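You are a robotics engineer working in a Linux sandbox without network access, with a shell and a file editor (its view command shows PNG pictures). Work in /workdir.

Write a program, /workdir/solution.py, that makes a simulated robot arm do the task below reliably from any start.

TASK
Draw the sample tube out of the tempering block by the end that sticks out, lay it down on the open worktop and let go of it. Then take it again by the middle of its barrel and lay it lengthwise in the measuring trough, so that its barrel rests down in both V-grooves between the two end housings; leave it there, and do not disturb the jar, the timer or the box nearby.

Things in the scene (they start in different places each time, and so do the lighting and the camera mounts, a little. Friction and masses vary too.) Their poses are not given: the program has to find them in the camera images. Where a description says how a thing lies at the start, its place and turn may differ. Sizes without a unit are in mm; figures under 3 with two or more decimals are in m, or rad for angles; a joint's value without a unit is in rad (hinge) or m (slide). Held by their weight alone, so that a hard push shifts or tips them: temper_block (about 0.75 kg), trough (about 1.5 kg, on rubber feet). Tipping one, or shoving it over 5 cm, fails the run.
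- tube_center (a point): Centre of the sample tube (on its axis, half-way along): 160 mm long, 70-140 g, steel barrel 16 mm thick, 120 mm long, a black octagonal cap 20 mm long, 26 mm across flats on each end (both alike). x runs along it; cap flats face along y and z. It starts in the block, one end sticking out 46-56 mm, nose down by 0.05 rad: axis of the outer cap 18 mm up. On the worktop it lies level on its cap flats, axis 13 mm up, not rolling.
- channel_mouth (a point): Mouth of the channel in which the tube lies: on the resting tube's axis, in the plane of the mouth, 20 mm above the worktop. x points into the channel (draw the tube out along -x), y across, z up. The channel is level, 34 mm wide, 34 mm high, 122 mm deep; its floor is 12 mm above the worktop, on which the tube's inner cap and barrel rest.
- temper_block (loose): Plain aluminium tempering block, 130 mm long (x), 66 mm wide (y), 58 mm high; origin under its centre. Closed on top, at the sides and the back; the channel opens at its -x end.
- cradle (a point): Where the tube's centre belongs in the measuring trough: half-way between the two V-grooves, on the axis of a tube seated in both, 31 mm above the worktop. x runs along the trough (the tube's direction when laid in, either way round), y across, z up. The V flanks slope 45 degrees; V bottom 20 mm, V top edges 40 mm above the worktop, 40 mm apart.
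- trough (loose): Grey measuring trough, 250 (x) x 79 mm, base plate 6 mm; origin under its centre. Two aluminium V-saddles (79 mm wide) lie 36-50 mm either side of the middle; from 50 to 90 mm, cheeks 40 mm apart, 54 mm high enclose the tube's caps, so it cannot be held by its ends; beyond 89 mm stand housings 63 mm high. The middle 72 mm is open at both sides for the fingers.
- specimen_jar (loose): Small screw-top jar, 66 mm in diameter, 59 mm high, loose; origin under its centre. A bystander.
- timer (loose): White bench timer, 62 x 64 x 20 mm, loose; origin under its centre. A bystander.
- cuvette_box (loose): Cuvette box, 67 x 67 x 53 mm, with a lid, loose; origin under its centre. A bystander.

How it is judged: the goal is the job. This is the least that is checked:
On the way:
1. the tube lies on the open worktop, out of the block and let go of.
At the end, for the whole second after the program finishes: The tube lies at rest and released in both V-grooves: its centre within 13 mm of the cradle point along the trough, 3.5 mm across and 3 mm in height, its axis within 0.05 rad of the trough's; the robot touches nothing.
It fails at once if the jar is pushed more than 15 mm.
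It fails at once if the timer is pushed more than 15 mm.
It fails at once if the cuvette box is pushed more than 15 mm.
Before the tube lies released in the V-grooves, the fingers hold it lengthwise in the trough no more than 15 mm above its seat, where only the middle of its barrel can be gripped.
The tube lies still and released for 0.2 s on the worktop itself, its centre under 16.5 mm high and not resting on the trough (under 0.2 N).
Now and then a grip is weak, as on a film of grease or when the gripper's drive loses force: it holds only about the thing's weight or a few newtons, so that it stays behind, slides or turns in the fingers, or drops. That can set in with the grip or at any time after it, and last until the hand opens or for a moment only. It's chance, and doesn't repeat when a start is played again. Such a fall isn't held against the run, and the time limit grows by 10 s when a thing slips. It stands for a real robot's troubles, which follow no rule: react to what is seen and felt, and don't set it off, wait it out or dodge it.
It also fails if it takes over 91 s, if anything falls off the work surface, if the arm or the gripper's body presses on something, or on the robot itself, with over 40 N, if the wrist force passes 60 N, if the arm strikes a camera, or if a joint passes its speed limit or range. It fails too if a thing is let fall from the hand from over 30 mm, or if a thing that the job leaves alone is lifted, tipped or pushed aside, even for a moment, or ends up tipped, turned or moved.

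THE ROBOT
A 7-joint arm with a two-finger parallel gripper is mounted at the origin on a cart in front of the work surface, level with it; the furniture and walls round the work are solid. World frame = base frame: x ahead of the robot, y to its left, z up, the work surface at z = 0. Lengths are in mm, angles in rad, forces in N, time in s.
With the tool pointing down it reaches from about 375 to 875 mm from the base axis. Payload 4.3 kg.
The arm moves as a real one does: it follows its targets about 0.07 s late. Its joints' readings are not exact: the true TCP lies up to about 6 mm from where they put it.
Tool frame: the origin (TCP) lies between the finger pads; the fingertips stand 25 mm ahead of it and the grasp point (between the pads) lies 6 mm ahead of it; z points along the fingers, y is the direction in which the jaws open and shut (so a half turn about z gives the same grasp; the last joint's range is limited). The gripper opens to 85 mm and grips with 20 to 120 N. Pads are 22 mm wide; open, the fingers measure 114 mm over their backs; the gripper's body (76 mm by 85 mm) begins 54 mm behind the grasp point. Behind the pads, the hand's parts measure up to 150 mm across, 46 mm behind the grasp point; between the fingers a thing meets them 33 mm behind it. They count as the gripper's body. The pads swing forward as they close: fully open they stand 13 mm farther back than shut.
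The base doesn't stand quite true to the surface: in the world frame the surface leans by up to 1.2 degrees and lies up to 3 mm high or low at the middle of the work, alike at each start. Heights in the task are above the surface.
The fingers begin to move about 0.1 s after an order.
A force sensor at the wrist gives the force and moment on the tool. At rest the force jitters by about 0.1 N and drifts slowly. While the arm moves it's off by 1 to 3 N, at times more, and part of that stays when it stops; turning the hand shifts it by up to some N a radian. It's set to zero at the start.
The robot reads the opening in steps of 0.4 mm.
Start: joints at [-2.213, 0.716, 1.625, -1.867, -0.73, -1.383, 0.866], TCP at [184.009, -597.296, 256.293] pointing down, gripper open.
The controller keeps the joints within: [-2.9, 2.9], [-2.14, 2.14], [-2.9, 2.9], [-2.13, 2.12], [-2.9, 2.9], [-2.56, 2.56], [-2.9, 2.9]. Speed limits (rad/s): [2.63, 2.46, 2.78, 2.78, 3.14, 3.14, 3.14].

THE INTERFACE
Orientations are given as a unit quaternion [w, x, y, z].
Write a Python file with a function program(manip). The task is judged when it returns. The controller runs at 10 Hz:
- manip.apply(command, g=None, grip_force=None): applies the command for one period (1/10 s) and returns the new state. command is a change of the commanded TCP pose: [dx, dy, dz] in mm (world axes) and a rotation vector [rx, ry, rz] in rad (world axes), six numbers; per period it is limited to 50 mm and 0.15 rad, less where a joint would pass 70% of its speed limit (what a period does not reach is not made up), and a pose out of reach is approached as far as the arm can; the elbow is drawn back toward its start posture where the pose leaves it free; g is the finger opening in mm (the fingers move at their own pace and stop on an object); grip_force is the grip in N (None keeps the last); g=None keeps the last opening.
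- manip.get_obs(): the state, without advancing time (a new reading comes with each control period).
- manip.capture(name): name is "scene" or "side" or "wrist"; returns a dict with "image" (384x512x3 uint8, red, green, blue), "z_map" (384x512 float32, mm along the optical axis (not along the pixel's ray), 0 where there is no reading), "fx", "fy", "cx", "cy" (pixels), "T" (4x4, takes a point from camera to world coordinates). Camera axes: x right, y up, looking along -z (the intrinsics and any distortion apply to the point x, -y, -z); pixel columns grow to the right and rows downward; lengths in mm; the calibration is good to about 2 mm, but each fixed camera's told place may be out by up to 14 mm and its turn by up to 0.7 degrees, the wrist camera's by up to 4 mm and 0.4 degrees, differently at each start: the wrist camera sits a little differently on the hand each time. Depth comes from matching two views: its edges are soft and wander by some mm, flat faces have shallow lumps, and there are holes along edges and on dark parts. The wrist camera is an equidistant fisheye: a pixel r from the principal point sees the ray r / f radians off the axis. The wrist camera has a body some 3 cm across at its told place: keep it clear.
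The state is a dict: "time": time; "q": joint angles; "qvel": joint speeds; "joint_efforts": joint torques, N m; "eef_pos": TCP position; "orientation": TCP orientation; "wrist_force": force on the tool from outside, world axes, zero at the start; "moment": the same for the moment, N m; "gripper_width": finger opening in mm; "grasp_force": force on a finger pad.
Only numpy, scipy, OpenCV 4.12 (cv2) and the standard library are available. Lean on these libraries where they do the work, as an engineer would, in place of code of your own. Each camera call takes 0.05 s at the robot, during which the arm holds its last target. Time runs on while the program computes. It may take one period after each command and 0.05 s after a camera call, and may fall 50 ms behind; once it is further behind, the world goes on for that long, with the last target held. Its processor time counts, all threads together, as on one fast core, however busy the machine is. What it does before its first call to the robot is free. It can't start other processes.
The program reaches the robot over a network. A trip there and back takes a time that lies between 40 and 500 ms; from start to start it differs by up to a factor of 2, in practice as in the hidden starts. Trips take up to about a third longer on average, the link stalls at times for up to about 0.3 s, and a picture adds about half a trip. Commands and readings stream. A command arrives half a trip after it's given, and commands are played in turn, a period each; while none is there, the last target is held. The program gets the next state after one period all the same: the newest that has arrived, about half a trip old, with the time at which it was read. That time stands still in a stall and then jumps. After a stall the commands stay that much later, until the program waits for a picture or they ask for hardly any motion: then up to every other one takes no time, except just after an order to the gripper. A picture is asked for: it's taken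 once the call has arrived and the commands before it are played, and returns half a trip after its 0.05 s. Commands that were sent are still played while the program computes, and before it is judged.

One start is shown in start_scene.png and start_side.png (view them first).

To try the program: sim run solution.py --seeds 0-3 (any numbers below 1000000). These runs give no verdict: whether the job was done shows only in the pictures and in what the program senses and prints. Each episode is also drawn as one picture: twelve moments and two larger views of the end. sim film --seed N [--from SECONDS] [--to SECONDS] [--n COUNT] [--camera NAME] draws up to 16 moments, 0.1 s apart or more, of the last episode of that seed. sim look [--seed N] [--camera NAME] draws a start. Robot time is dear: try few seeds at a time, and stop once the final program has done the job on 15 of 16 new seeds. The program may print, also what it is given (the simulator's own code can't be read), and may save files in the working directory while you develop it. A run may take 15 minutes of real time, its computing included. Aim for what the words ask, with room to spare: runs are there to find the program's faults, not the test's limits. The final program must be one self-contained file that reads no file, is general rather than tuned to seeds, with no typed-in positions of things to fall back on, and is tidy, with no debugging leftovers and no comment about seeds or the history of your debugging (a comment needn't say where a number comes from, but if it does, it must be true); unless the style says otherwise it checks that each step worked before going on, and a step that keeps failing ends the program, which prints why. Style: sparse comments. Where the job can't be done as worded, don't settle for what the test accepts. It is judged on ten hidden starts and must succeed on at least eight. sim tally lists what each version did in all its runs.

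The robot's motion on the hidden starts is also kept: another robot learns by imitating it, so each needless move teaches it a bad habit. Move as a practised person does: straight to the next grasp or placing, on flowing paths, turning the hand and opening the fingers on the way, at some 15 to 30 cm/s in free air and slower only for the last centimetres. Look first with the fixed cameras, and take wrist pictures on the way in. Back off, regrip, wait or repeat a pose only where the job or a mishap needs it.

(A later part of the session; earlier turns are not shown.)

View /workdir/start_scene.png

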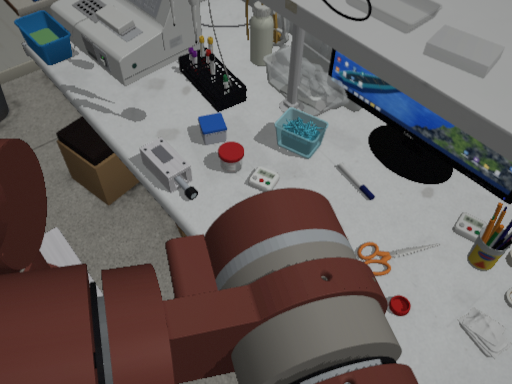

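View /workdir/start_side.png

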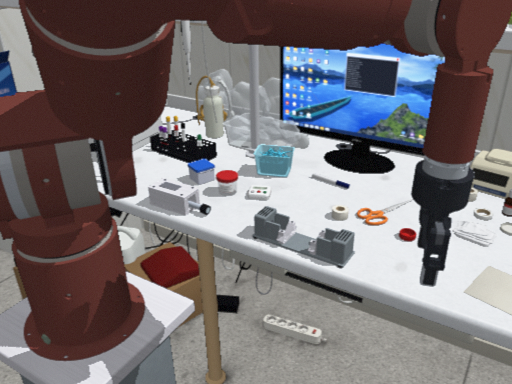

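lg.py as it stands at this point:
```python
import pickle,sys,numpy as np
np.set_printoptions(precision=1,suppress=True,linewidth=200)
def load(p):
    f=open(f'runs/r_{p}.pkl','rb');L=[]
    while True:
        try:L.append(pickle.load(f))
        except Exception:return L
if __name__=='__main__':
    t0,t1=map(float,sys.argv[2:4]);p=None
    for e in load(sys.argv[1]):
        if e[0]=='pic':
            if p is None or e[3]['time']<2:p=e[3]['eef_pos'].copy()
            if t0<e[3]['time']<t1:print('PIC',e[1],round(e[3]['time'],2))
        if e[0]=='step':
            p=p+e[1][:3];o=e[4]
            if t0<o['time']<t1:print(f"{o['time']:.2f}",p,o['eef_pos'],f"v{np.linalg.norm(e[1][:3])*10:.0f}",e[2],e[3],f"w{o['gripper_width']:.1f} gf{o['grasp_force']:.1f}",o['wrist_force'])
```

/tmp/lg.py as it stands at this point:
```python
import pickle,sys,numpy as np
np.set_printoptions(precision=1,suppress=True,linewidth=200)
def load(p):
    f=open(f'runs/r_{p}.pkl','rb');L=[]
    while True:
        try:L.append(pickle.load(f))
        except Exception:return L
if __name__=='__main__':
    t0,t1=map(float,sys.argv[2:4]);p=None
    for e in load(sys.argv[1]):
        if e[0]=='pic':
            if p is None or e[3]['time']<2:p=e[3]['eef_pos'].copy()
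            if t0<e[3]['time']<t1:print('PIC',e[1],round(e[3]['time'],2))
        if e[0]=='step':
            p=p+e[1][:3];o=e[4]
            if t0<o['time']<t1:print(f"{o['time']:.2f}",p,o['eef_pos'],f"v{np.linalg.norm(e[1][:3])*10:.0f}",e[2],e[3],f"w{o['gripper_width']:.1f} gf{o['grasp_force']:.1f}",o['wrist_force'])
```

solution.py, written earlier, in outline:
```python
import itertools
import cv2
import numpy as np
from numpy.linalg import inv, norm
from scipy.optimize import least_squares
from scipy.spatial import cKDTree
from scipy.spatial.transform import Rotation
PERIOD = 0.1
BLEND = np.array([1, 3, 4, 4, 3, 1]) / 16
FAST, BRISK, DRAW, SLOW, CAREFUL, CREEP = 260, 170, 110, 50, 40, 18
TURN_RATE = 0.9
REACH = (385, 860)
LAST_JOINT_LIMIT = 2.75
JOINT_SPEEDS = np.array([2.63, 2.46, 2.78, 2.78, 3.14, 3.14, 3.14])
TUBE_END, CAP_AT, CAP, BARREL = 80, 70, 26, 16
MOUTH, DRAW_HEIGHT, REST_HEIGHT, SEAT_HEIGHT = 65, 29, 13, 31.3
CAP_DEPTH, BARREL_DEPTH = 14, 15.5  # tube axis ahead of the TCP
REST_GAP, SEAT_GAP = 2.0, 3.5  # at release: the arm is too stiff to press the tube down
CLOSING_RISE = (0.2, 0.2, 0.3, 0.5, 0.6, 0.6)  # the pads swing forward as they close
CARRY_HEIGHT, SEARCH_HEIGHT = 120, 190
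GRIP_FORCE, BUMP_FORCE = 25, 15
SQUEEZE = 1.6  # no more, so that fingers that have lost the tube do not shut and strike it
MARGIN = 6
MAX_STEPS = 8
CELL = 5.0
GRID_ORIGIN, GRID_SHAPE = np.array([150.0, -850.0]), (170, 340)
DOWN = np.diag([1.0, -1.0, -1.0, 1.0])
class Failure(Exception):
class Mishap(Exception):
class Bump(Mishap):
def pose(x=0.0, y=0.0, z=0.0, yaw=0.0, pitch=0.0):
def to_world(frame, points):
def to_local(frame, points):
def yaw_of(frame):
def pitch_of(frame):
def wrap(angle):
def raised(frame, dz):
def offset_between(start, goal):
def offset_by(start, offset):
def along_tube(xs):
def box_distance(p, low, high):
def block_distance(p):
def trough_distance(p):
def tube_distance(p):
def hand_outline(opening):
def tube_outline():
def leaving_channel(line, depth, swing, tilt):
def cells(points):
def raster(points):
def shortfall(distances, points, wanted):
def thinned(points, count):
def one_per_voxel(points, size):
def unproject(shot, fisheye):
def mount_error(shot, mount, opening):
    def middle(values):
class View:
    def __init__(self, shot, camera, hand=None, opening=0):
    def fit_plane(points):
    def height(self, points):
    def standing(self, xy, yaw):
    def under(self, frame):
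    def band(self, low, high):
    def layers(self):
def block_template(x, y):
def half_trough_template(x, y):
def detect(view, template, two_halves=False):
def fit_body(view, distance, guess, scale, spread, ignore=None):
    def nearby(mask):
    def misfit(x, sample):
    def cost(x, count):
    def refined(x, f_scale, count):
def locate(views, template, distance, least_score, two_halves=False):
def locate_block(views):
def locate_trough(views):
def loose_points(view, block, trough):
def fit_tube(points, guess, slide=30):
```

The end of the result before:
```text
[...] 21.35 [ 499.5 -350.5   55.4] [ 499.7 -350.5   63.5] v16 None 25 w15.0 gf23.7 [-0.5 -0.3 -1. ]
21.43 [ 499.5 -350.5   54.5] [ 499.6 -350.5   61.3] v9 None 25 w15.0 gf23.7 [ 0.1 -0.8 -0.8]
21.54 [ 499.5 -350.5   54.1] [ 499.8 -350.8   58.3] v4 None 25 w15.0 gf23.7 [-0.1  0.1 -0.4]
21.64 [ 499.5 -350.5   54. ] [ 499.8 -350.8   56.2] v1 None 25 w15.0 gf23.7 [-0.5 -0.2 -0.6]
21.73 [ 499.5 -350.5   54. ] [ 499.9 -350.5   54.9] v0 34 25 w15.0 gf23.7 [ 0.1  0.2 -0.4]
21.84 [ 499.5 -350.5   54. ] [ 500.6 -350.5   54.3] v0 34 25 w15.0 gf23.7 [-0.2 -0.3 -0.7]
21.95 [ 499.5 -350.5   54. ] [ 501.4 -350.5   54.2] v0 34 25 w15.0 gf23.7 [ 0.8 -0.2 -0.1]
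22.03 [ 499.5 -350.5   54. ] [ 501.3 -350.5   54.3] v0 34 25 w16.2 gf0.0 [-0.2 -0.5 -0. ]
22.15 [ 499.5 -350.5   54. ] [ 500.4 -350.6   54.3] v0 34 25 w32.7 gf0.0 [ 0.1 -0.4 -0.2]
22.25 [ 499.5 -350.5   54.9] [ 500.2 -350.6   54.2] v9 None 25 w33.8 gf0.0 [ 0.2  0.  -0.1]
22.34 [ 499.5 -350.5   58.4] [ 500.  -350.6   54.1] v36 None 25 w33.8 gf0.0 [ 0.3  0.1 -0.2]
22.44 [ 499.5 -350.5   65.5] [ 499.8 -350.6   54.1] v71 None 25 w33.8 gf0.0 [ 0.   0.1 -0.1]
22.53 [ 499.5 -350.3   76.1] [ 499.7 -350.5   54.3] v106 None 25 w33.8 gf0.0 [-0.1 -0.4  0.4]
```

```bash
cd /workdir && cat > dip.py <<'E'
from lg import *
import glob
for f in sorted(glob.glob('runs/r_*'),key=lambda f:int(f[7:-4]))[4:]:
    L=load(f[7:-4]);R=[e for e in L if e[0]=='step'];out=[]
    for i in range(3,len(R)-10):
        if R[i][1][2]>0.7 and R[i-1][1][2]<0.7 and abs(R[i-2][1][2])<0.7 and R[i][2] is None and R[i-1][2] is not None:
            z=np.array([r[4]['eef_pos'][2] for r in R[i-1:i+9]]);F=max(r[4]['wrist_force'][2] for r in R[i-1:i+9])
            out.append(f"{'held' if R[i][4]['grasp_force']>5 else 'open'} {z.min()-z[0]:+.2f} F{F:.0f} r{np.linalg.norm(R[i][4]['eef_pos'][:2]):.0f}")
    print(f[7:-4],' | '.join(out))
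E
python3 dip.py
```

```text
1676 open -0.01 F0 r451 | held +0.00 F18 r457
1677 open -0.28 F1 r459 | held -0.00 F16 r465
1770 open -0.17 F0 r482 | held -0.03 F9 r474 | held -0.00 F9 r472
1816 open -0.00 F0 r448 | held +0.00 F-0 r489 | held -0.04 F5 r559 | held -0.03 F5 r558
1847 open -0.42 F0 r447 | held -0.00 F11 r445
1891 open -0.30 F1 r451 | held -0.00 F9 r443 | open -0.13 F1 r583 | held +0.00 F1 r605
1960 open -0.35 F0 r546 | held -0.02 F11 r521 | held -0.02 F11 r520 | held +0.00 F11 r518
2967 
2986 open -0.15 F0 r467 | held -0.00 F8 r459
3006 open -0.19 F1 r467 | held -0.01 F8 r457 | open +0.00 F0 r457 | held -0.00 F9 r456
3029 open -0.31 F1 r508 | held +0.00 F9 r511
3160 open -0.57 F0 r540 | held -0.00 F10 r531
3179 open -0.37 F1 r507 | held -0.00 F9 r510
3253 open -0.03 F0 r494 | held -0.01 F11 r484 | held -0.01 F10 r475 | held -0.01 F4 r507
3254 open -0.35 F0 r496 | held +0.00 F11 r485 | held -0.01 F11 r484 | held -0.01 F0 r530
3424 
3443 
3698 open -0.29 F1 r522 | held -0.00 F12 r496
3857 open -0.34 F1 r519 | held -0.01 F11 r515
3858 open -0.18 F2 r507 | held -0.00 F11 r490
3859 open -0.30 F0 r475 | held -0.00 F10 r461
```

```bash
cd /workdir && sim run solution.py --seeds 300-303
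```

```text
seed 300: ran (22.42 s, 0.8 s of it while the program computed)
  peaks (forces smoothed over 0.04 s; joint_speed as a share of its limit): {'wrist_N': 8.8, 'joint_speed': 0.32}
  printed:
    Done: the tube lies in both V-grooves.
seed 301: ran (22.66 s, 0.82 s of it while the program computed)
  peaks (forces smoothed over 0.04 s; joint_speed as a share of its limit): {'wrist_N': 9.46, 'joint_speed': 0.35}
  printed:
    Done: the tube lies in both V-grooves.
seed 302: ran (24.05 s, 0.83 s of it while the program computed)
  peaks (forces smoothed over 0.04 s; joint_speed as a share of its limit): {'wrist_N': 8.66, 'joint_speed': 0.37}
  printed:
    Done: the tube lies in both V-grooves.
seed 303: ran (24.87 s, 0.84 s of it while the program computed)
  peaks (forces smoothed over 0.04 s; joint_speed as a share of its limit): {'wrist_N': 9.19, 'joint_speed': 0.47}
  printed:
    Done: the tube lies in both V-grooves.
seed 300 drawn, picture: /workdir/pics/film_47_300.png
seed 301 drawn, picture: /workdir/pics/film_47_301.png
seed 302 drawn, picture: /workdir/pics/film_47_302.png
seed 303 drawn, picture: /workdir/pics/film_47_303.png
4 run
```

View /workdir/pics/film_47_300.png

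```bash
cd /workdir && sim tally | tail -3
```

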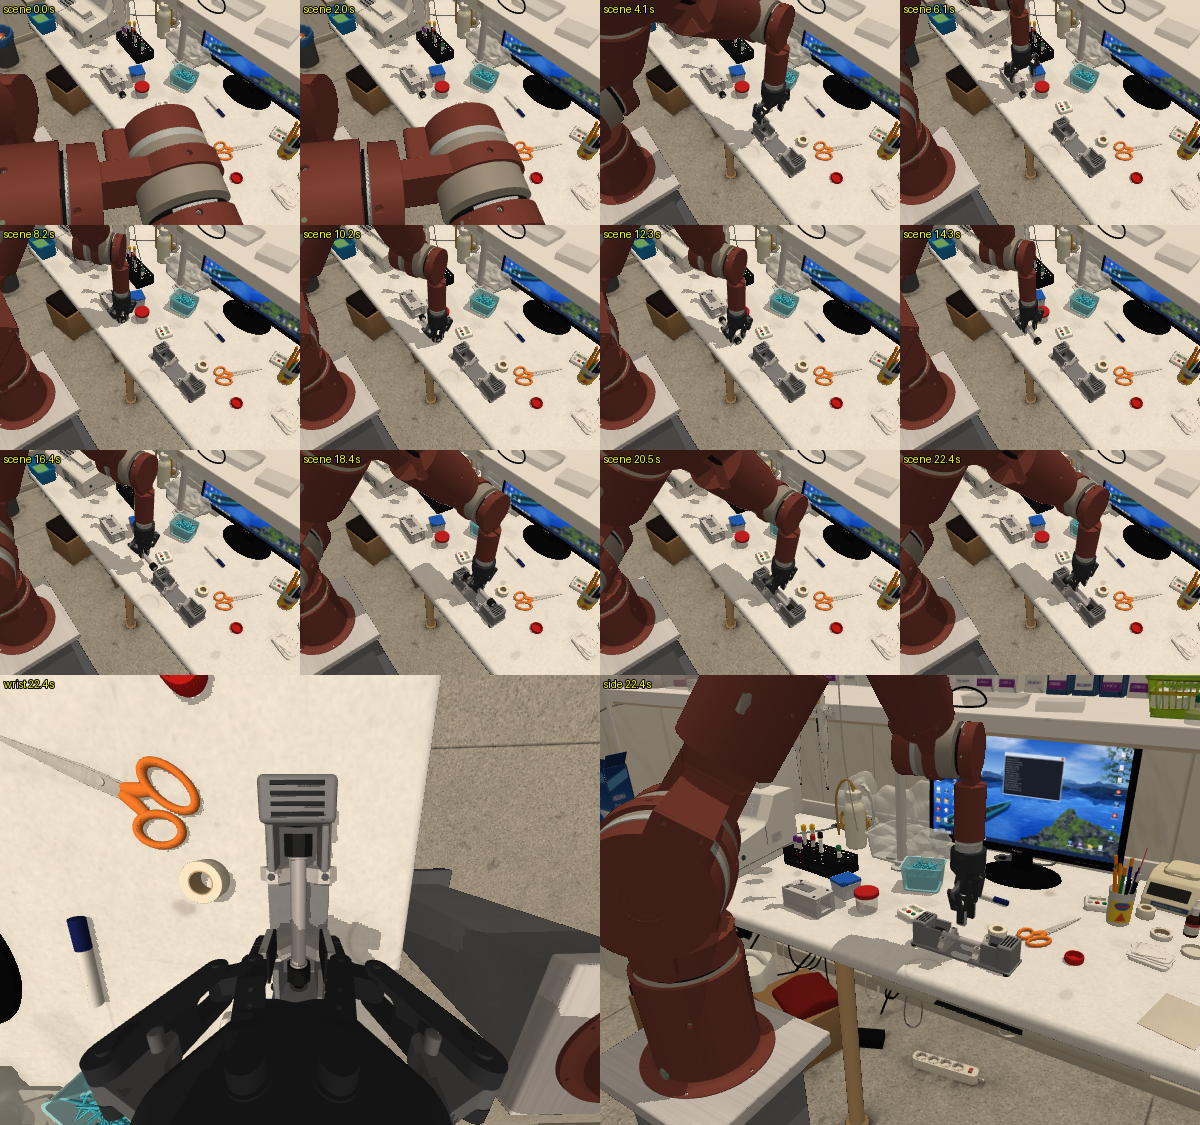

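```text
version 18, dev.py: 1 runs, on seeds 201; peak wrist force 11 N, highest fall 0 mm, largest shift of a thing to be left alone 0 mm
version 19, dev.py: 3 runs, on seeds 210-212; peak wrist force 11 N, highest fall 1 mm, largest shift of a thing to be left alone 0 mm
version 20, solution.py as it stands: 4 runs, on seeds 300-303; peak wrist force 10 N, highest fall 0 mm, largest shift of a thing to be left alone 0 mm
```

```bash
cd /workdir && sim run solution.py --seeds 304-307; sim tally | tail -1
```

```text
seed 304: ran (21.75 s, 0.78 s of it while the program computed)
  peaks (forces smoothed over 0.04 s; joint_speed as a share of its limit): {'wrist_N': 9.4, 'joint_speed': 0.41}
  printed:
    Done: the tube lies in both V-grooves.
seed 305: ran (24.42 s, 0.76 s of it while the program computed)
  peaks (forces smoothed over 0.04 s; joint_speed as a share of its limit): {'wrist_N': 9.14, 'joint_speed': 0.37}
  printed:
    Done: the tube lies in both V-grooves.
seed 306: ran (24.75 s, 0.83 s of it while the program computed)
  peaks (forces smoothed over 0.04 s; joint_speed as a share of its limit): {'wrist_N': 10.69, 'joint_speed': 0.33}
  printed:
    Done: the tube lies in both V-grooves.
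seed 307: ran (22.6 s, 0.93 s of it while the program computed)
  peaks (forces smoothed over 0.04 s; joint_speed as a share of its limit): {'wrist_N': 10.79, 'joint_speed': 0.37}
  printed:
    Done: the tube lies in both V-grooves.
seed 304 drawn, picture: /workdir/pics/film_51_304.png
seed 305 drawn, picture: /workdir/pics/film_51_305.png
seed 306 drawn, picture: /workdir/pics/film_51_306.png
seed 307 drawn, picture: /workdir/pics/film_51_307.png
4 run
version 20, solution.py as it stands: 8 runs, on seeds 300-307; peak wrist force 11 N, highest fall 1 mm, largest shift of a thing to be left alone 0 mm
```

```bash
cd /workdir && sim run solution.py --seeds 308-311; sim tally | tail -1
```

```text
seed 308: ran (25.19 s, 1.48 s of it while the program computed)
  peaks (forces smoothed over 0.04 s; joint_speed as a share of its limit): {'wrist_N': 15.8, 'joint_speed': 0.42}
  printed:
    Done: the tube lies in both V-grooves.
seed 309: ran (23.17 s, 1.18 s of it while the program computed)
  peaks (forces smoothed over 0.04 s; joint_speed as a share of its limit): {'wrist_N': 8.6, 'joint_speed': 0.38}
  printed:
    Done: the tube lies in both V-grooves.
seed 310: ran (24.67 s, 1.18 s of it while the program computed)
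  peaks (forces smoothed over 0.04 s; joint_speed as a share of its limit): {'wrist_N': 14.58, 'joint_speed': 0.4}
  printed:
    Done: the tube lies in both V-grooves.
seed 311: ran (27.98 s, 1.32 s of it while the program computed)
  peaks (forces smoothed over 0.04 s; joint_speed as a share of its limit): {'wrist_N': 10.37, 'joint_speed': 0.36}
  printed:
    Done: the tube lies in both V-grooves.
seed 308 drawn, picture: /workdir/pics/film_55_308.png
seed 309 drawn, picture: /workdir/pics/film_55_309.png
seed 310 drawn, picture: /workdir/pics/film_55_310.png
seed 311 drawn, picture: /workdir/pics/film_55_311.png
4 run
version 20, solution.py as it stands: 12 runs, on seeds 300-311; peak wrist force 16 N, highest fall 1 mm, largest shift of a thing to be left alone 5 mm
```

```bash
cd /workdir && for s in 308 309 310 311; do sim film --seed $s --n 2 --camera side; done; ls -t pics | head
```

View /workdir/pics/film_55_311.png

```text
picture: /workdir/pics/part_8_308.png
picture: /workdir/pics/part_9_309.png
picture: /workdir/pics/part_10_310.png
picture: /workdir/pics/part_11_311.png
part_11_311.png
part_10_310.png
part_9_309.png
part_8_308.png
film_55_311.png
film_55_310.png
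film_55_309.png
film_55_308.png
film_51_307.png
film_51_306.png
```

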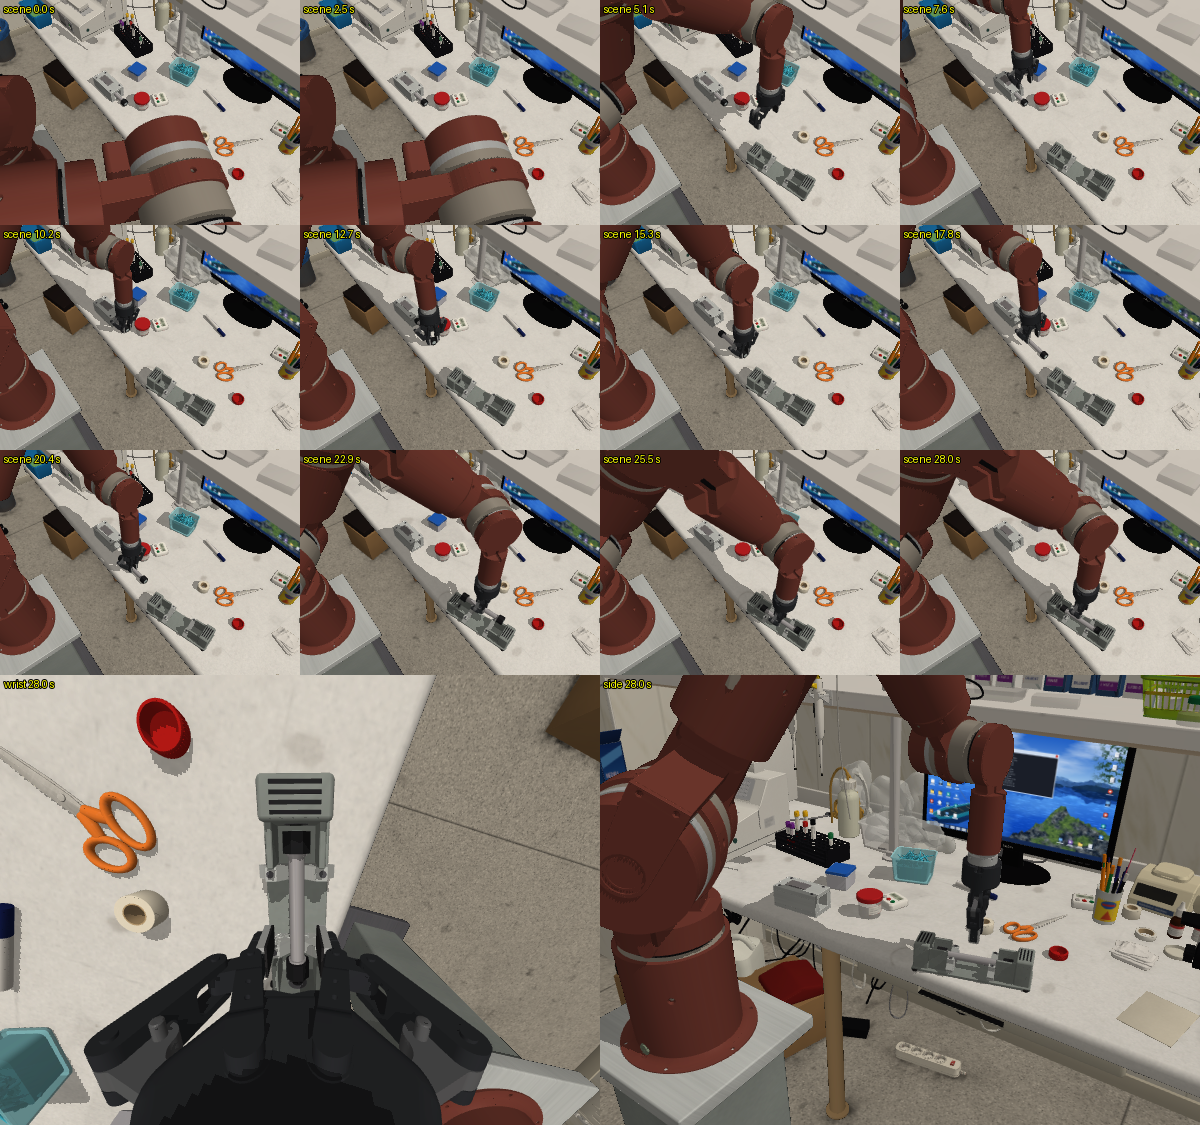

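```bash
cd /workdir && python3 - <<'E'
import cv2,numpy as np
rows=[]
for f in ['part_8_308','part_9_309','part_10_310','part_11_311']:
    im=cv2.imread(f'pics/{f}.png');print(im.shape)
    h,w=im.shape[:2];a,b=im[:,:w//2],im[:,w//2:]
    d=cv2.absdiff(a,b)*3
    y0,y1,x0,x1=int(h*.35),int(h*.75),int(w/2*.2),int(w/2*.8)
    rows.append(np.hstack([cv2.resize(x[y0:y1,x0:x1],(560,280)) for x in (a,b,d)]))
cv2.imwrite('m.png',np.vstack(rows))
E
```

View /workdir/m.png

```text
(450, 1200, 3)
(450, 1200, 3)
(450, 1200, 3)
(450, 1200, 3)
```

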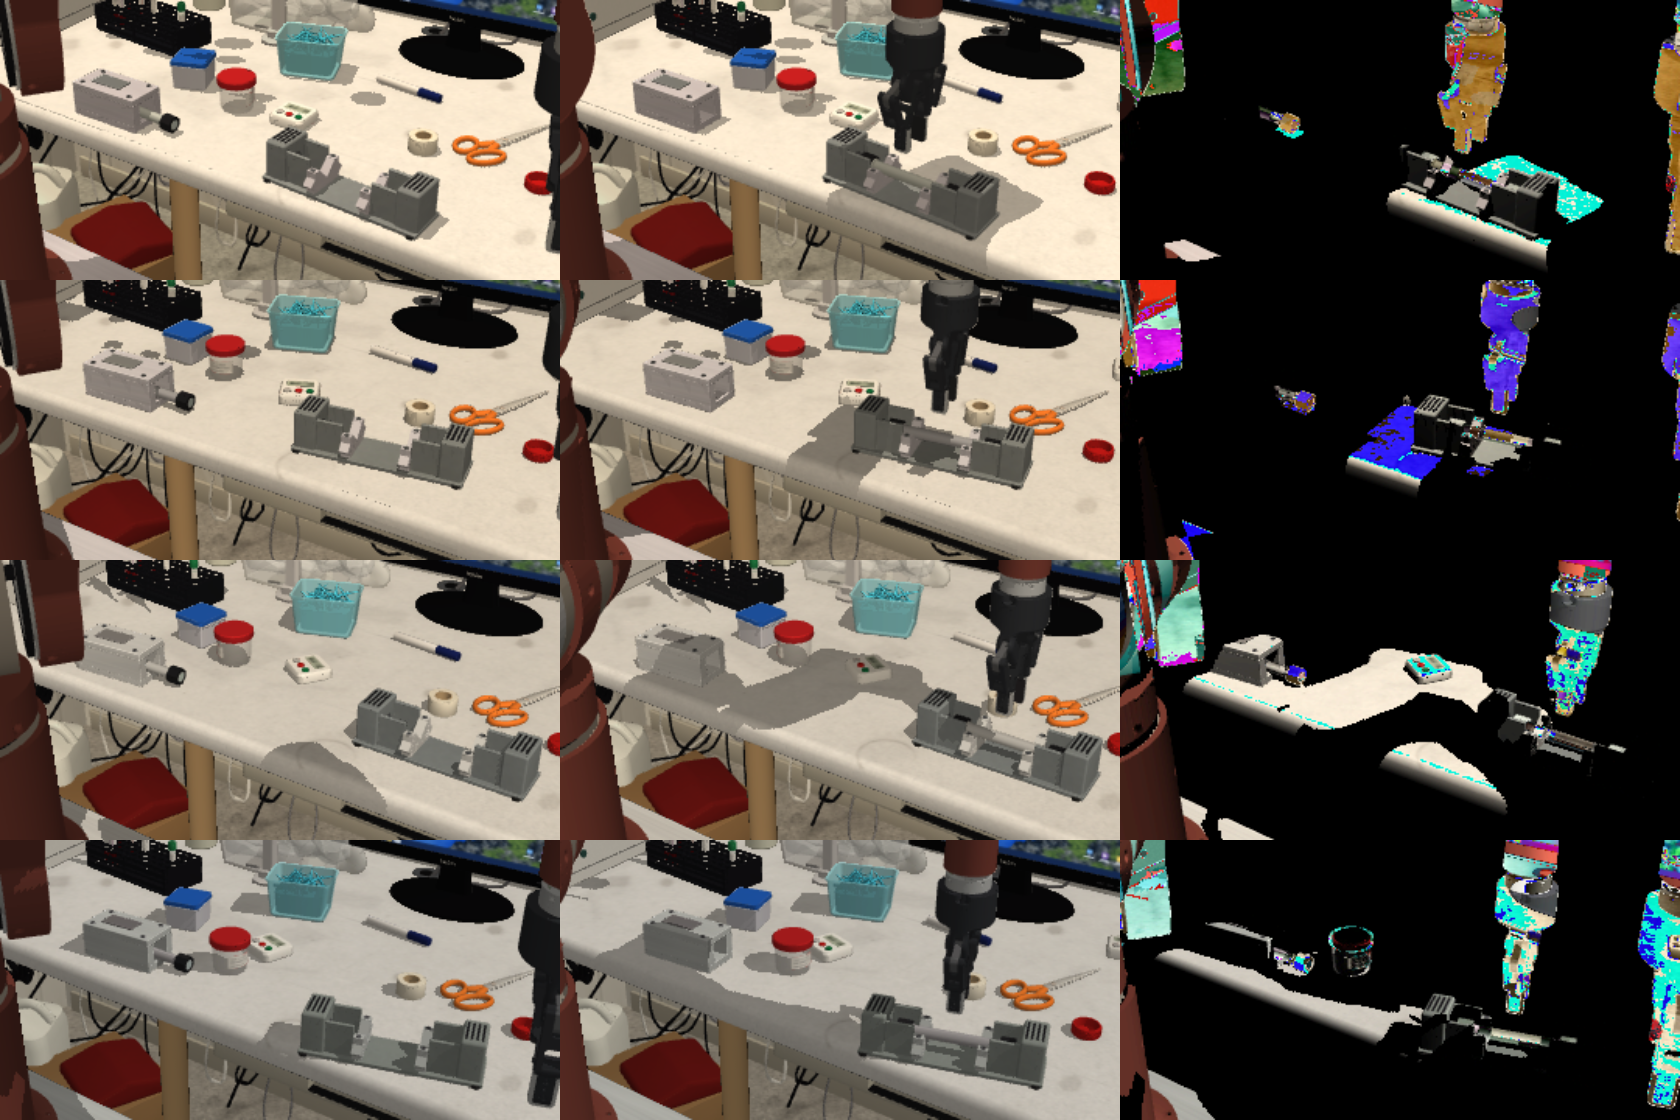

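```bash
cd /workdir && sim film --seed 311 --from 7.5 --to 21 --n 16 --camera wrist;  sim film --seed 311 --from 7.5 --to 21 --n 16 --camera side; cat room.py
```

```text
picture: /workdir/pics/part_12_311.png
picture: /workdir/pics/part_13_311.png
from lg import *
from solution import *
import time
class Replay:
    def __init__(s,L):s.p=[e for e in L if e[0]=='pic'];s.o=None
    def capture(s,n):e=s.p.pop(0);s.o=e[3];return e[2]
    def get_obs(s):return s.o
    def apply(s,*a,**k):return s.o
def S(T):return np.r_[T[:3,3],yaw_of(T)*100,pitch_of(T)*100]
ims=[]
keep={}
_w=Room.way_out
def w(s,line,d,o):
    keep['r']=s;r=_w(s,line,d,o);keep['way']=[f for f,_ in r];keep['gap']=s.gap(keep['way'],o);return r
Room.way_out=w
for p in sys.argv[1:]:
    j=Job(Replay(load(p)));j.approach_block();t=time.process_time()
    try:held,hand,op,legs=j.plan_draw()
    except Failure as f:print(p,f);continue
    r=keep['r'];print(p,'gap',round(keep['gap'],1),'open',op,'legs',[s for _,s in legs[7:]],'end',S(inv(j.block)@keep['way'][-1]),'spot',S(inv(j.block)@j.spot),round(time.process_time()-t,2),r.columns.n)
    im=np.dstack([r.to_things*3,r.to_edge*3,(r.to_things==0)*255]).clip(0,255).astype(np.uint8)
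    im=cv2.resize(im,None,fx=4,fy=4,interpolation=0)
    for T,c in((keep['way'][-1],(255,0,255)),(j.spot,(255,255,255))):
        a,b=((to_world(T,along_tube([-80,80]))[:,:2]-GRID_ORIGIN)/CELL*4).astype(int)[:,::-1];cv2.line(im,tuple(map(int,a)),tuple(map(int,b)),c,2)
    ims.append(im[140:460,360:960][::-1,::-1])
ims+=[ims[0]*0]*(-len(ims)%3)
cv2.imwrite('m.png',np.vstack([np.hstack(ims[i:i+3]) for i in range(0,len(ims),3)]))
```

View /workdir/pics/part_12_311.png

View /workdir/pics/part_13_311.png

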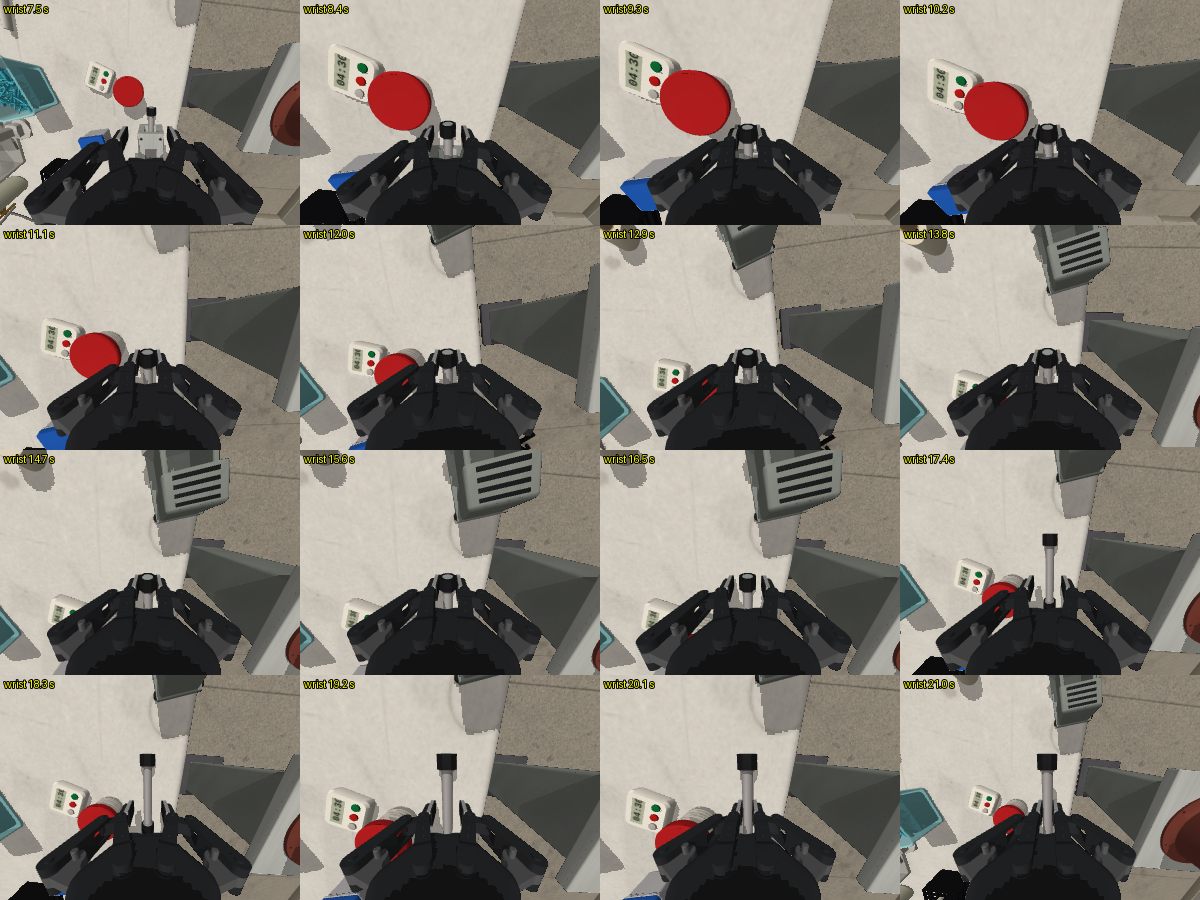

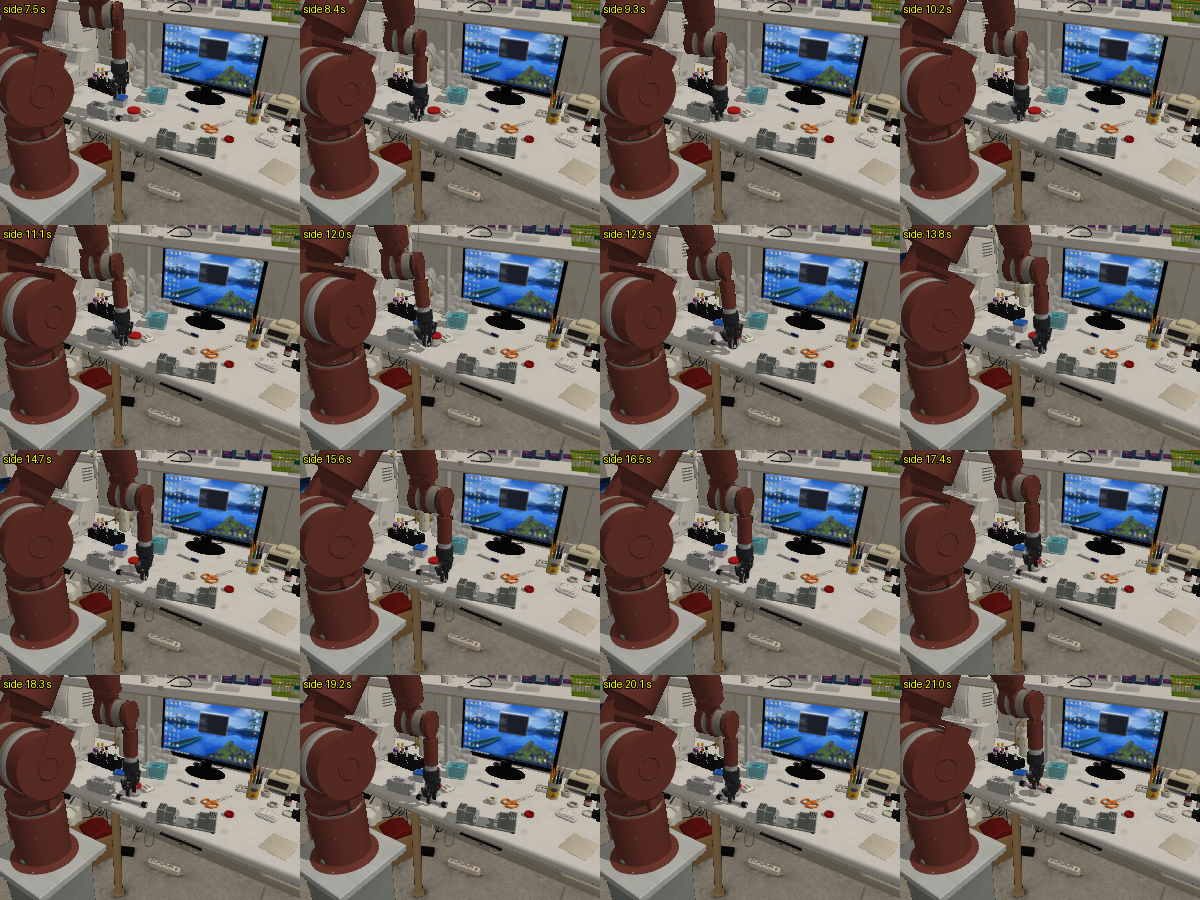

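```bash
cd /workdir && cat > jt.py <<'E'
import subprocess,cv2,numpy as np,sys
seed,cam=sys.argv[1:3];ts=list(map(float,sys.argv[3:]));ims=[]
for a,b in zip(ts[::2],ts[1::2]):
    o=subprocess.run(f'sim film --seed {seed} --from {a} --to {b} --n 2 --camera {cam}',shell=True,capture_output=True,text=True).stdout
    im=cv2.imread(o.split()[-1]);ims+=[im[:,:600],im[:,600:]]
out=[]
for t,im in zip(ts,ims):
    y0,x0=(165,240) if cam=='scene' else (190,225)
    c=im[y0:y0+70,x0:x0+90];r=ims[0][y0:y0+70,x0:x0+90]
    v=cv2.resize(np.vstack([c,(cv2.absdiff(c,r).astype(int)*3).clip(0,255).astype(np.uint8)]),None,fx=3,fy=3,interpolation=0)
    cv2.putText(v,str(t),(3,15),0,.6,(255,0,0),2);out.append(v)
cv2.imwrite('m.png',np.vstack([np.hstack(out[i:i+5]) for i in range(0,len(out),5)]))
E
python3 jt.py 311 scene 0 10.5 11.3 14.7 16 16.6 17.6 19 20.3 22
```

View /workdir/m.png

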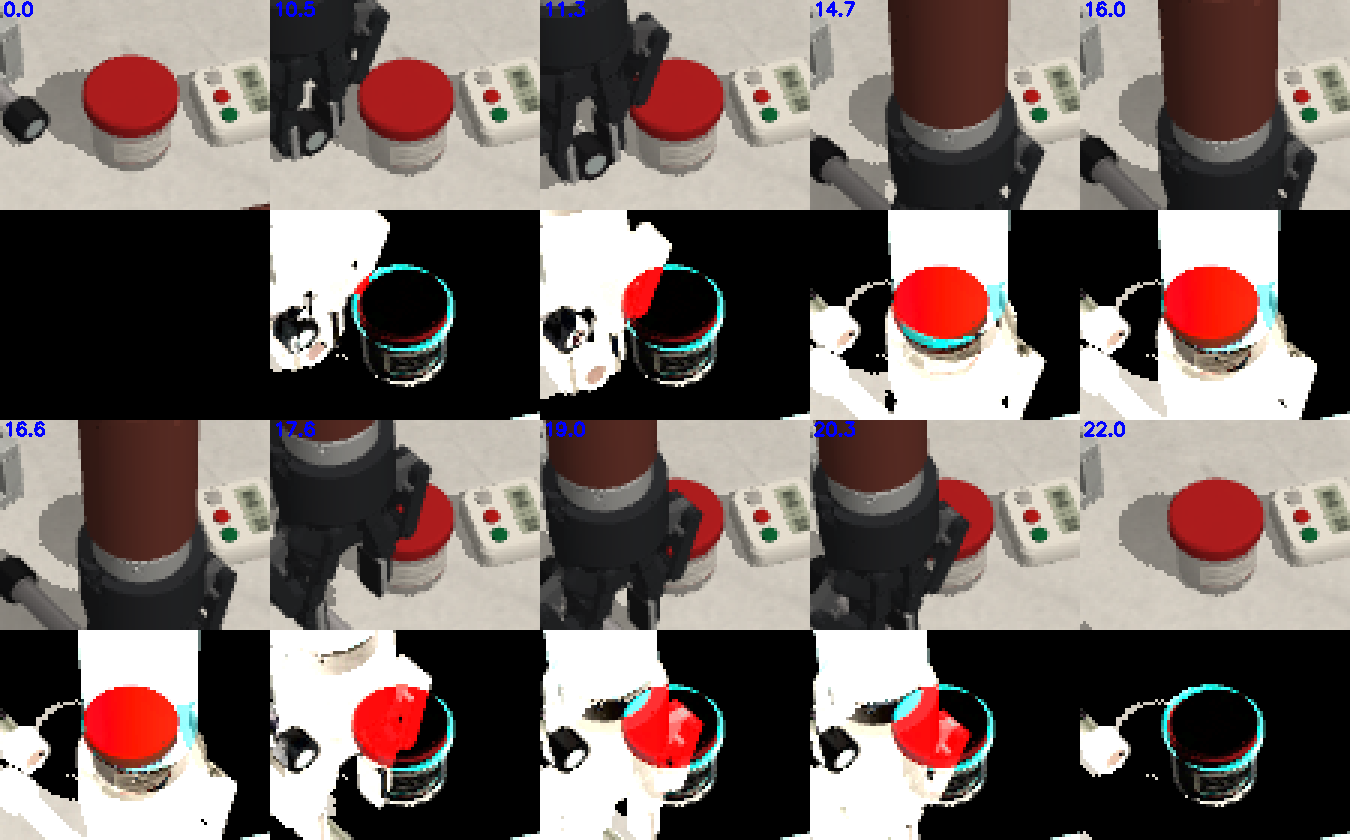

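```bash
cd /workdir && python3 jt.py 311 scene 0 8.2 8.6 9.0 9.4 9.7 9.9 10.1 10.3 10.5; cp m.png m1.png; cat solution.py devtail.py > dev.py; sim run dev.py --seeds 311; sim tally | tail -1
```

View /workdir/m1.png

```text
seed 311: ran (28.92 s, 1.1 s of it while the program computed)
  peaks (forces smoothed over 0.04 s; joint_speed as a share of its limit): {'wrist_N': 10.62, 'joint_speed': 0.36}
  printed:
    4514
    6.6 tube True lvl [21.3  6.1] blk [39.5 -1.  21.3  0.1  6.1] trough [ 427.3 -142.1   21.3  292.9    6.1] spot None
    6.6 block [ 466.9  141.9   -1.2 -150.    -1.6] trough [ 452.5 -347.5    6.6  185.6    1.4] mount [  75.2    3.8 -121. ]
    6.7 plan open 44 legs 8 [50, 40, 40, 40, 40, 40, 40, 110] [235.1 -37.8  65.1 -20.7 -11.9]
    9.0 grip 25.2 26.1 err [ 0.2  1.1 -1.6 -0.  -0. ] [-0.4 -0.1  1.3]
    14.1 inhand True [-69.8  -0.6 -16.    1.   -1.3] [  0.2   0.1 -15.1]
    15.8 spot [201. -30.   0.   0.   0.] [ 451.2  -60.7    2.1 -150.    -1.6]
    17.6 tube True lvl [13.  -0.1] blk [201.  -29.7  12.7   1.7  -0.1] trough [275.6 -79.7  12.7 294.4  -0.1] spot [ 0.   0.3 12.7  1.7 -0.1]
    19.4 grip 15.0 23.9 err [ 0.1  0.6 -1.7 -0.  -0. ] [ 0.7  0.7 10.9]
    22.2 inhand True [ -2.3   0.  -16.5   0.1  -0.1] [ 67.7   0.1 -16.4]
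    22.3 refit [ 447.3 -349.6    4.6 -129.7   -1.7]
    26.2 tube True lvl [31.7  0. ] blk [491.3 -53.8  29.3  20.2  -0.2] trough [ 2.6 -0.  31.3 -0.1  0.1] spot [290.3 -23.8  29.3  20.2  -0.2]
    Done: the tube lies in both V-grooves.
seed 311 drawn, picture: /workdir/pics/film_56_311.png
1 run
version 20, solution.py as it stands: 12 runs, on seeds 300-311; peak wrist force 16 N, highest fall 1 mm, largest shift of a thing to be left alone 5 mm
```

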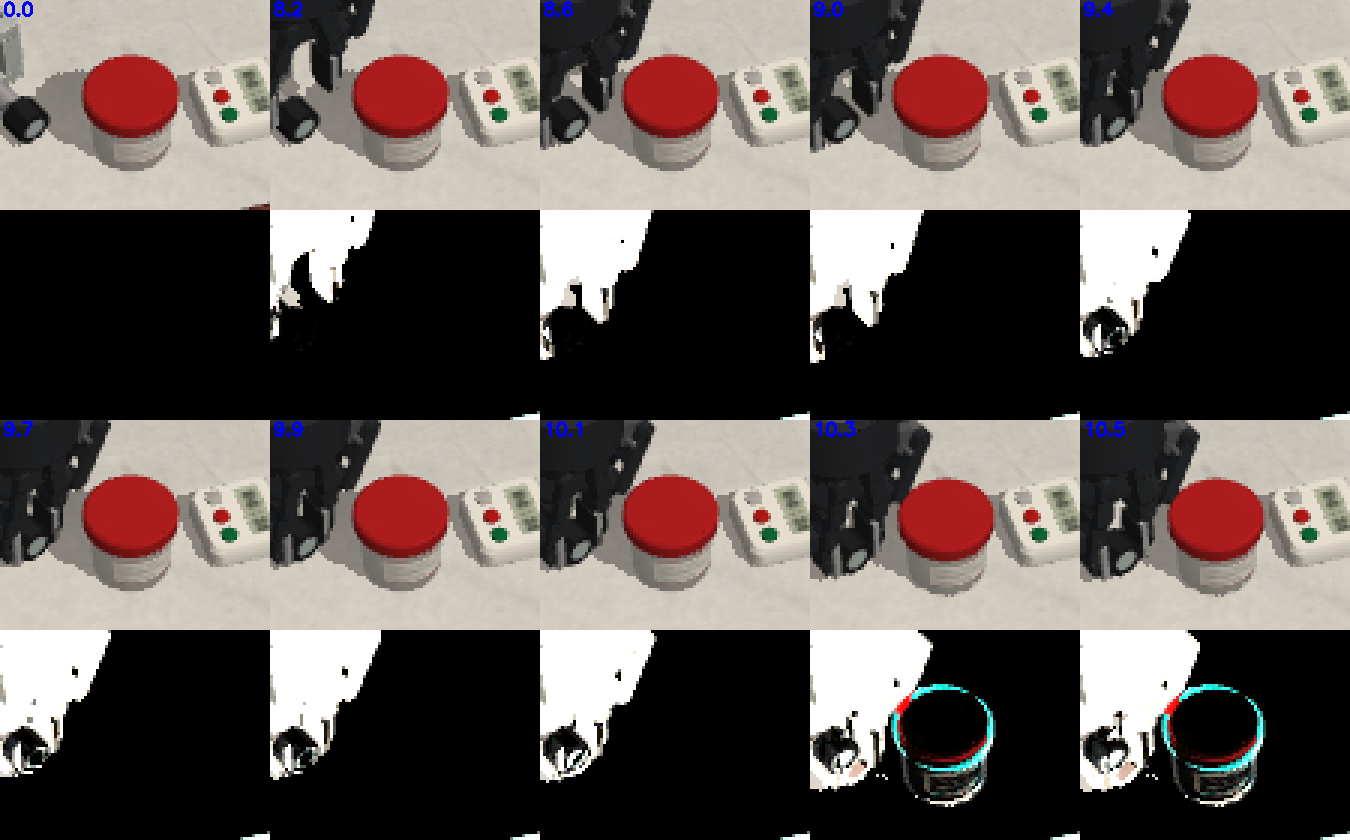

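```bash
cd /workdir && sim tally | tail -2; python3 room.py 4514; cat > clr.py <<'E'
from lg import *
from solution import *
from room_r import Replay
p=sys.argv[1];L=load(p);keep={}
_w=Room.way_out
def w(s,*a):
    keep['r']=s;return _w(s,*a)
Room.way_out=w
j=Job(Replay(L));j.approach_block();held,hand,op,legs=j.plan_draw();r=keep['r']
o=hand_outline(CAP)
P=r.columns.data;Q=to_local(j.block,P);m=(Q[:,2]>50)&(Q[:,0]>80)&(Q[:,0]<260)&(abs(Q[:,1])<110)
(cx,cy),rad=cv2.minEnclosingCircle(Q[m,:2].astype(np.float32));print('jar',cx,cy,rad,np.percentile(Q[m,2],[50,90,100]))
for f,s in legs:print('leg',(inv(j.block)@f)[:3,3],round(r.gap([f],o),1))
for e in L:
    if e[0]=='step' and float(sys.argv[2])<e[4]['time']<float(sys.argv[3]):
        j.arm.state=e[4];f=j.arm.measured();pts=to_world(f,o);d=r.columns.query(pts)[0]
        print(round(e[4]['time'],2),(inv(j.block)@f)[:3,3],round(d.min(),1),o[d.argmin()],e[4]['wrist_force'])
E
cat > room_r.py <<'E'
class Replay:
    def __init__(s,L):s.p=[e for e in L if e[0]=='pic'];s.o=None
    def capture(s,n):e=s.p.pop(0);s.o=e[3];return e[2]
    def get_obs(s):return s.o
    def apply(s,*a,**k):return s.o
E
python3 clr.py 4514 8.8 13
```

```text
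version 19, dev.py: 4 runs, on seeds 210-212,311; peak wrist force 11 N, highest fall 1 mm, largest shift of a thing to be left alone 5 mm
version 20, solution.py as it stands: 12 runs, on seeds 300-311; peak wrist force 16 N, highest fall 1 mm, largest shift of a thing to be left alone 5 mm
4514 gap 8.2 open 44 legs [110] end [168.7 -23.9  42.9 -20.7 -11.9] spot [201. -30.   0.   0.   0.] 0.51 48893
jar 165.56590270996094 49.38937759399414 31.186120986938477 [55.  59.3 61.4]
leg [118.3  -0.9  34. ] 0.4
leg [143.1 -13.4  50.8] 8.2
leg [161.7 -19.5  54.3] 11.7
leg [174.1 -28.2  59.6] 155.2
leg [189.1 -28.2  59.6] 141.3
leg [209.1 -32.4  62. ] 123.2
leg [235.1 -37.8  65.1] 101.1
leg [271. -30.  43.] 52.3
8.89 [110.3   0.2  31.8] 9.4 [ 14. -44. -25.] [-0.2  0.4 -0. ]
8.97 [110.3   0.2  31.8] 9.4 [ 14. -44. -25.] [-0.4 -0.1  1.3]
9.08 [110.3   0.2  31.8] 9.4 [ 14. -44. -25.] [-0.2  0.2  1.3]
9.2 [110.3   0.2  31.8] 9.4 [ 14. -44. -25.] [-0.3  0.1  1.1]
9.29 [110.3   0.3  31.8] 9.4 [ 14. -44. -25.] [-0.2  0.1  0.8]
9.38 [110.6  -0.1  32.4] 9.2 [ 14. -44. -25.] [-0.1  0.4 -0.3]
9.48 [110.9  -0.1  33.1] 8.9 [ 14. -44. -25.] [ 0.5 -0.1 -0.6]
9.59 [110.9   0.1  33.6] 8.8 [ 14. -44. -25.] [-0.2  0.  -0.7]
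9.64 [111.   -0.   33.8] 8.8 [ 14. -44. -25.] [ 0.  -0.1 -0.8]
9.78 [112.5  -0.3  34.1] 7.5 [ 14. -44. -25.] [-0.2  0.3 -1.1]
9.87 [113.7  -0.5  34.7] 6.5 [ 14. -44. -25.] [-0.1  0.8 -1.2]
10.0 [121.9  -2.1  36.5] 1.6 [ 14. -37. -20.] [-0.7 -0.2 -1.1]
10.08 [126.9  -3.5  38.3] 0.8 [ 14. -37. -20.] [-0.5 -0.2 -0.5]
10.18 [129.6  -5.1  40.3] 1.1 [ 14. -37. -20.] [ 0.7 -0.1 -1.4]
10.28 [130.8  -6.9  42.3] 2.4 [ 14. -37. -20.] [-0.3  0.1 -0.7]
10.4 [133.1  -9.2  44.5] 5.2 [  7. -37. -20.] [-0.1 -0.2 -0.9]
10.48 [135.8 -11.   46. ] 7.3 [ 14. -37. -20.] [-0.5 -0.2 -1.2]
10.58 [139.3 -13.1  47.8] 8.5 [ 14. -37. -20.] [ 0.1  0.6 -1.5]
10.69 [143.  -15.   49.4] 10.2 [  7. -37. -20.] [-0.   0.4 -1.5]
10.76 [145.2 -16.   50.3] 10.9 [  7. -37. -20.] [ 0.1  0.2 -0.9]
10.88 [149.4 -17.6  51.5] 12.0 [  0. -37. -20.] [-0.3  0.6 -1.1]
10.92 [150.6 -17.8  51.7] 12.2 [  0. -37. -20.] [-0.7  0.5 -1. ]
10.92 [150.6 -17.8  51.7] 12.2 [  0. -37. -20.] [-0.7  0.5 -1. ]
11.2 [161.4 -19.6  54.5] 13.3 [ -5.5 -25.    0. ] [ 0.1 -0.  -1.2]
11.3 [164.2 -20.9  55.5] 14.3 [-11. -25.   0.] [ 0.1 -0.2 -0.9]
11.4 [164.5 -21.3  55.8] 14.5 [-11. -25.  15.] [ 0.   0.4 -1.1]
11.43 [164.8 -21.7  56. ] 14.8 [-11. -25.   0.] [ 0.   0.1 -0.8]
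11.6 [170.8 -25.1  58.4] 17.6 [-11. -25.   0.] [-0.   0.1 -1.4]
11.68 [174.  -26.5  59.4] 19.0 [-11. -25.   0.] [ 0.1  0.3 -1.4]
11.78 [176.4 -27.4  60. ] 20.0 [-11. -25.   0.] [-0.4  0.4 -0.7]
11.9 [178.4 -27.   60.3] 20.0 [-11. -25.   0.] [ 0.   0.4 -0.8]
11.97 [181.4 -27.   60.4] 21.0 [-11. -25.   0.] [-0.   0.4 -0.9]
12.08 [187.  -27.8  60.4] 22.5 [-14. -37. -20.] [-0.2  0.1 -1.2]
12.17 [191.3 -28.6  60.4] 23.2 [-14. -37. -20.] [-0.2  0.1 -1.2]
12.28 [196.8 -29.8  60.6] 24.8 [-14. -37. -20.] [ 0.2 -0.3 -1.1]
12.36 [200.  -30.5  60.8] 26.2 [-14. -37. -20.] [-0.5  0.3 -1. ]
12.5 [205.1 -31.8  61. ] 29.2 [-14. -37. -20.] [-0.9  0.3 -1.1]
12.58 [207.8 -32.2  61. ] 30.9 [-14. -37. -20.] [-0.5 -0.1 -0.8]
12.68 [211.5 -32.8  61.5] 33.4 [-14. -37. -20.] [-0.1  0.2 -1.2]
12.77 [214.7 -33.1  62.3] 35.9 [-14. -37. -20.] [-0.3  0.2 -1.3]
12.9 [219.8 -33.6  63.5] 39.9 [-14. -37. -20.] [-0.2  0.1 -0.5]
```

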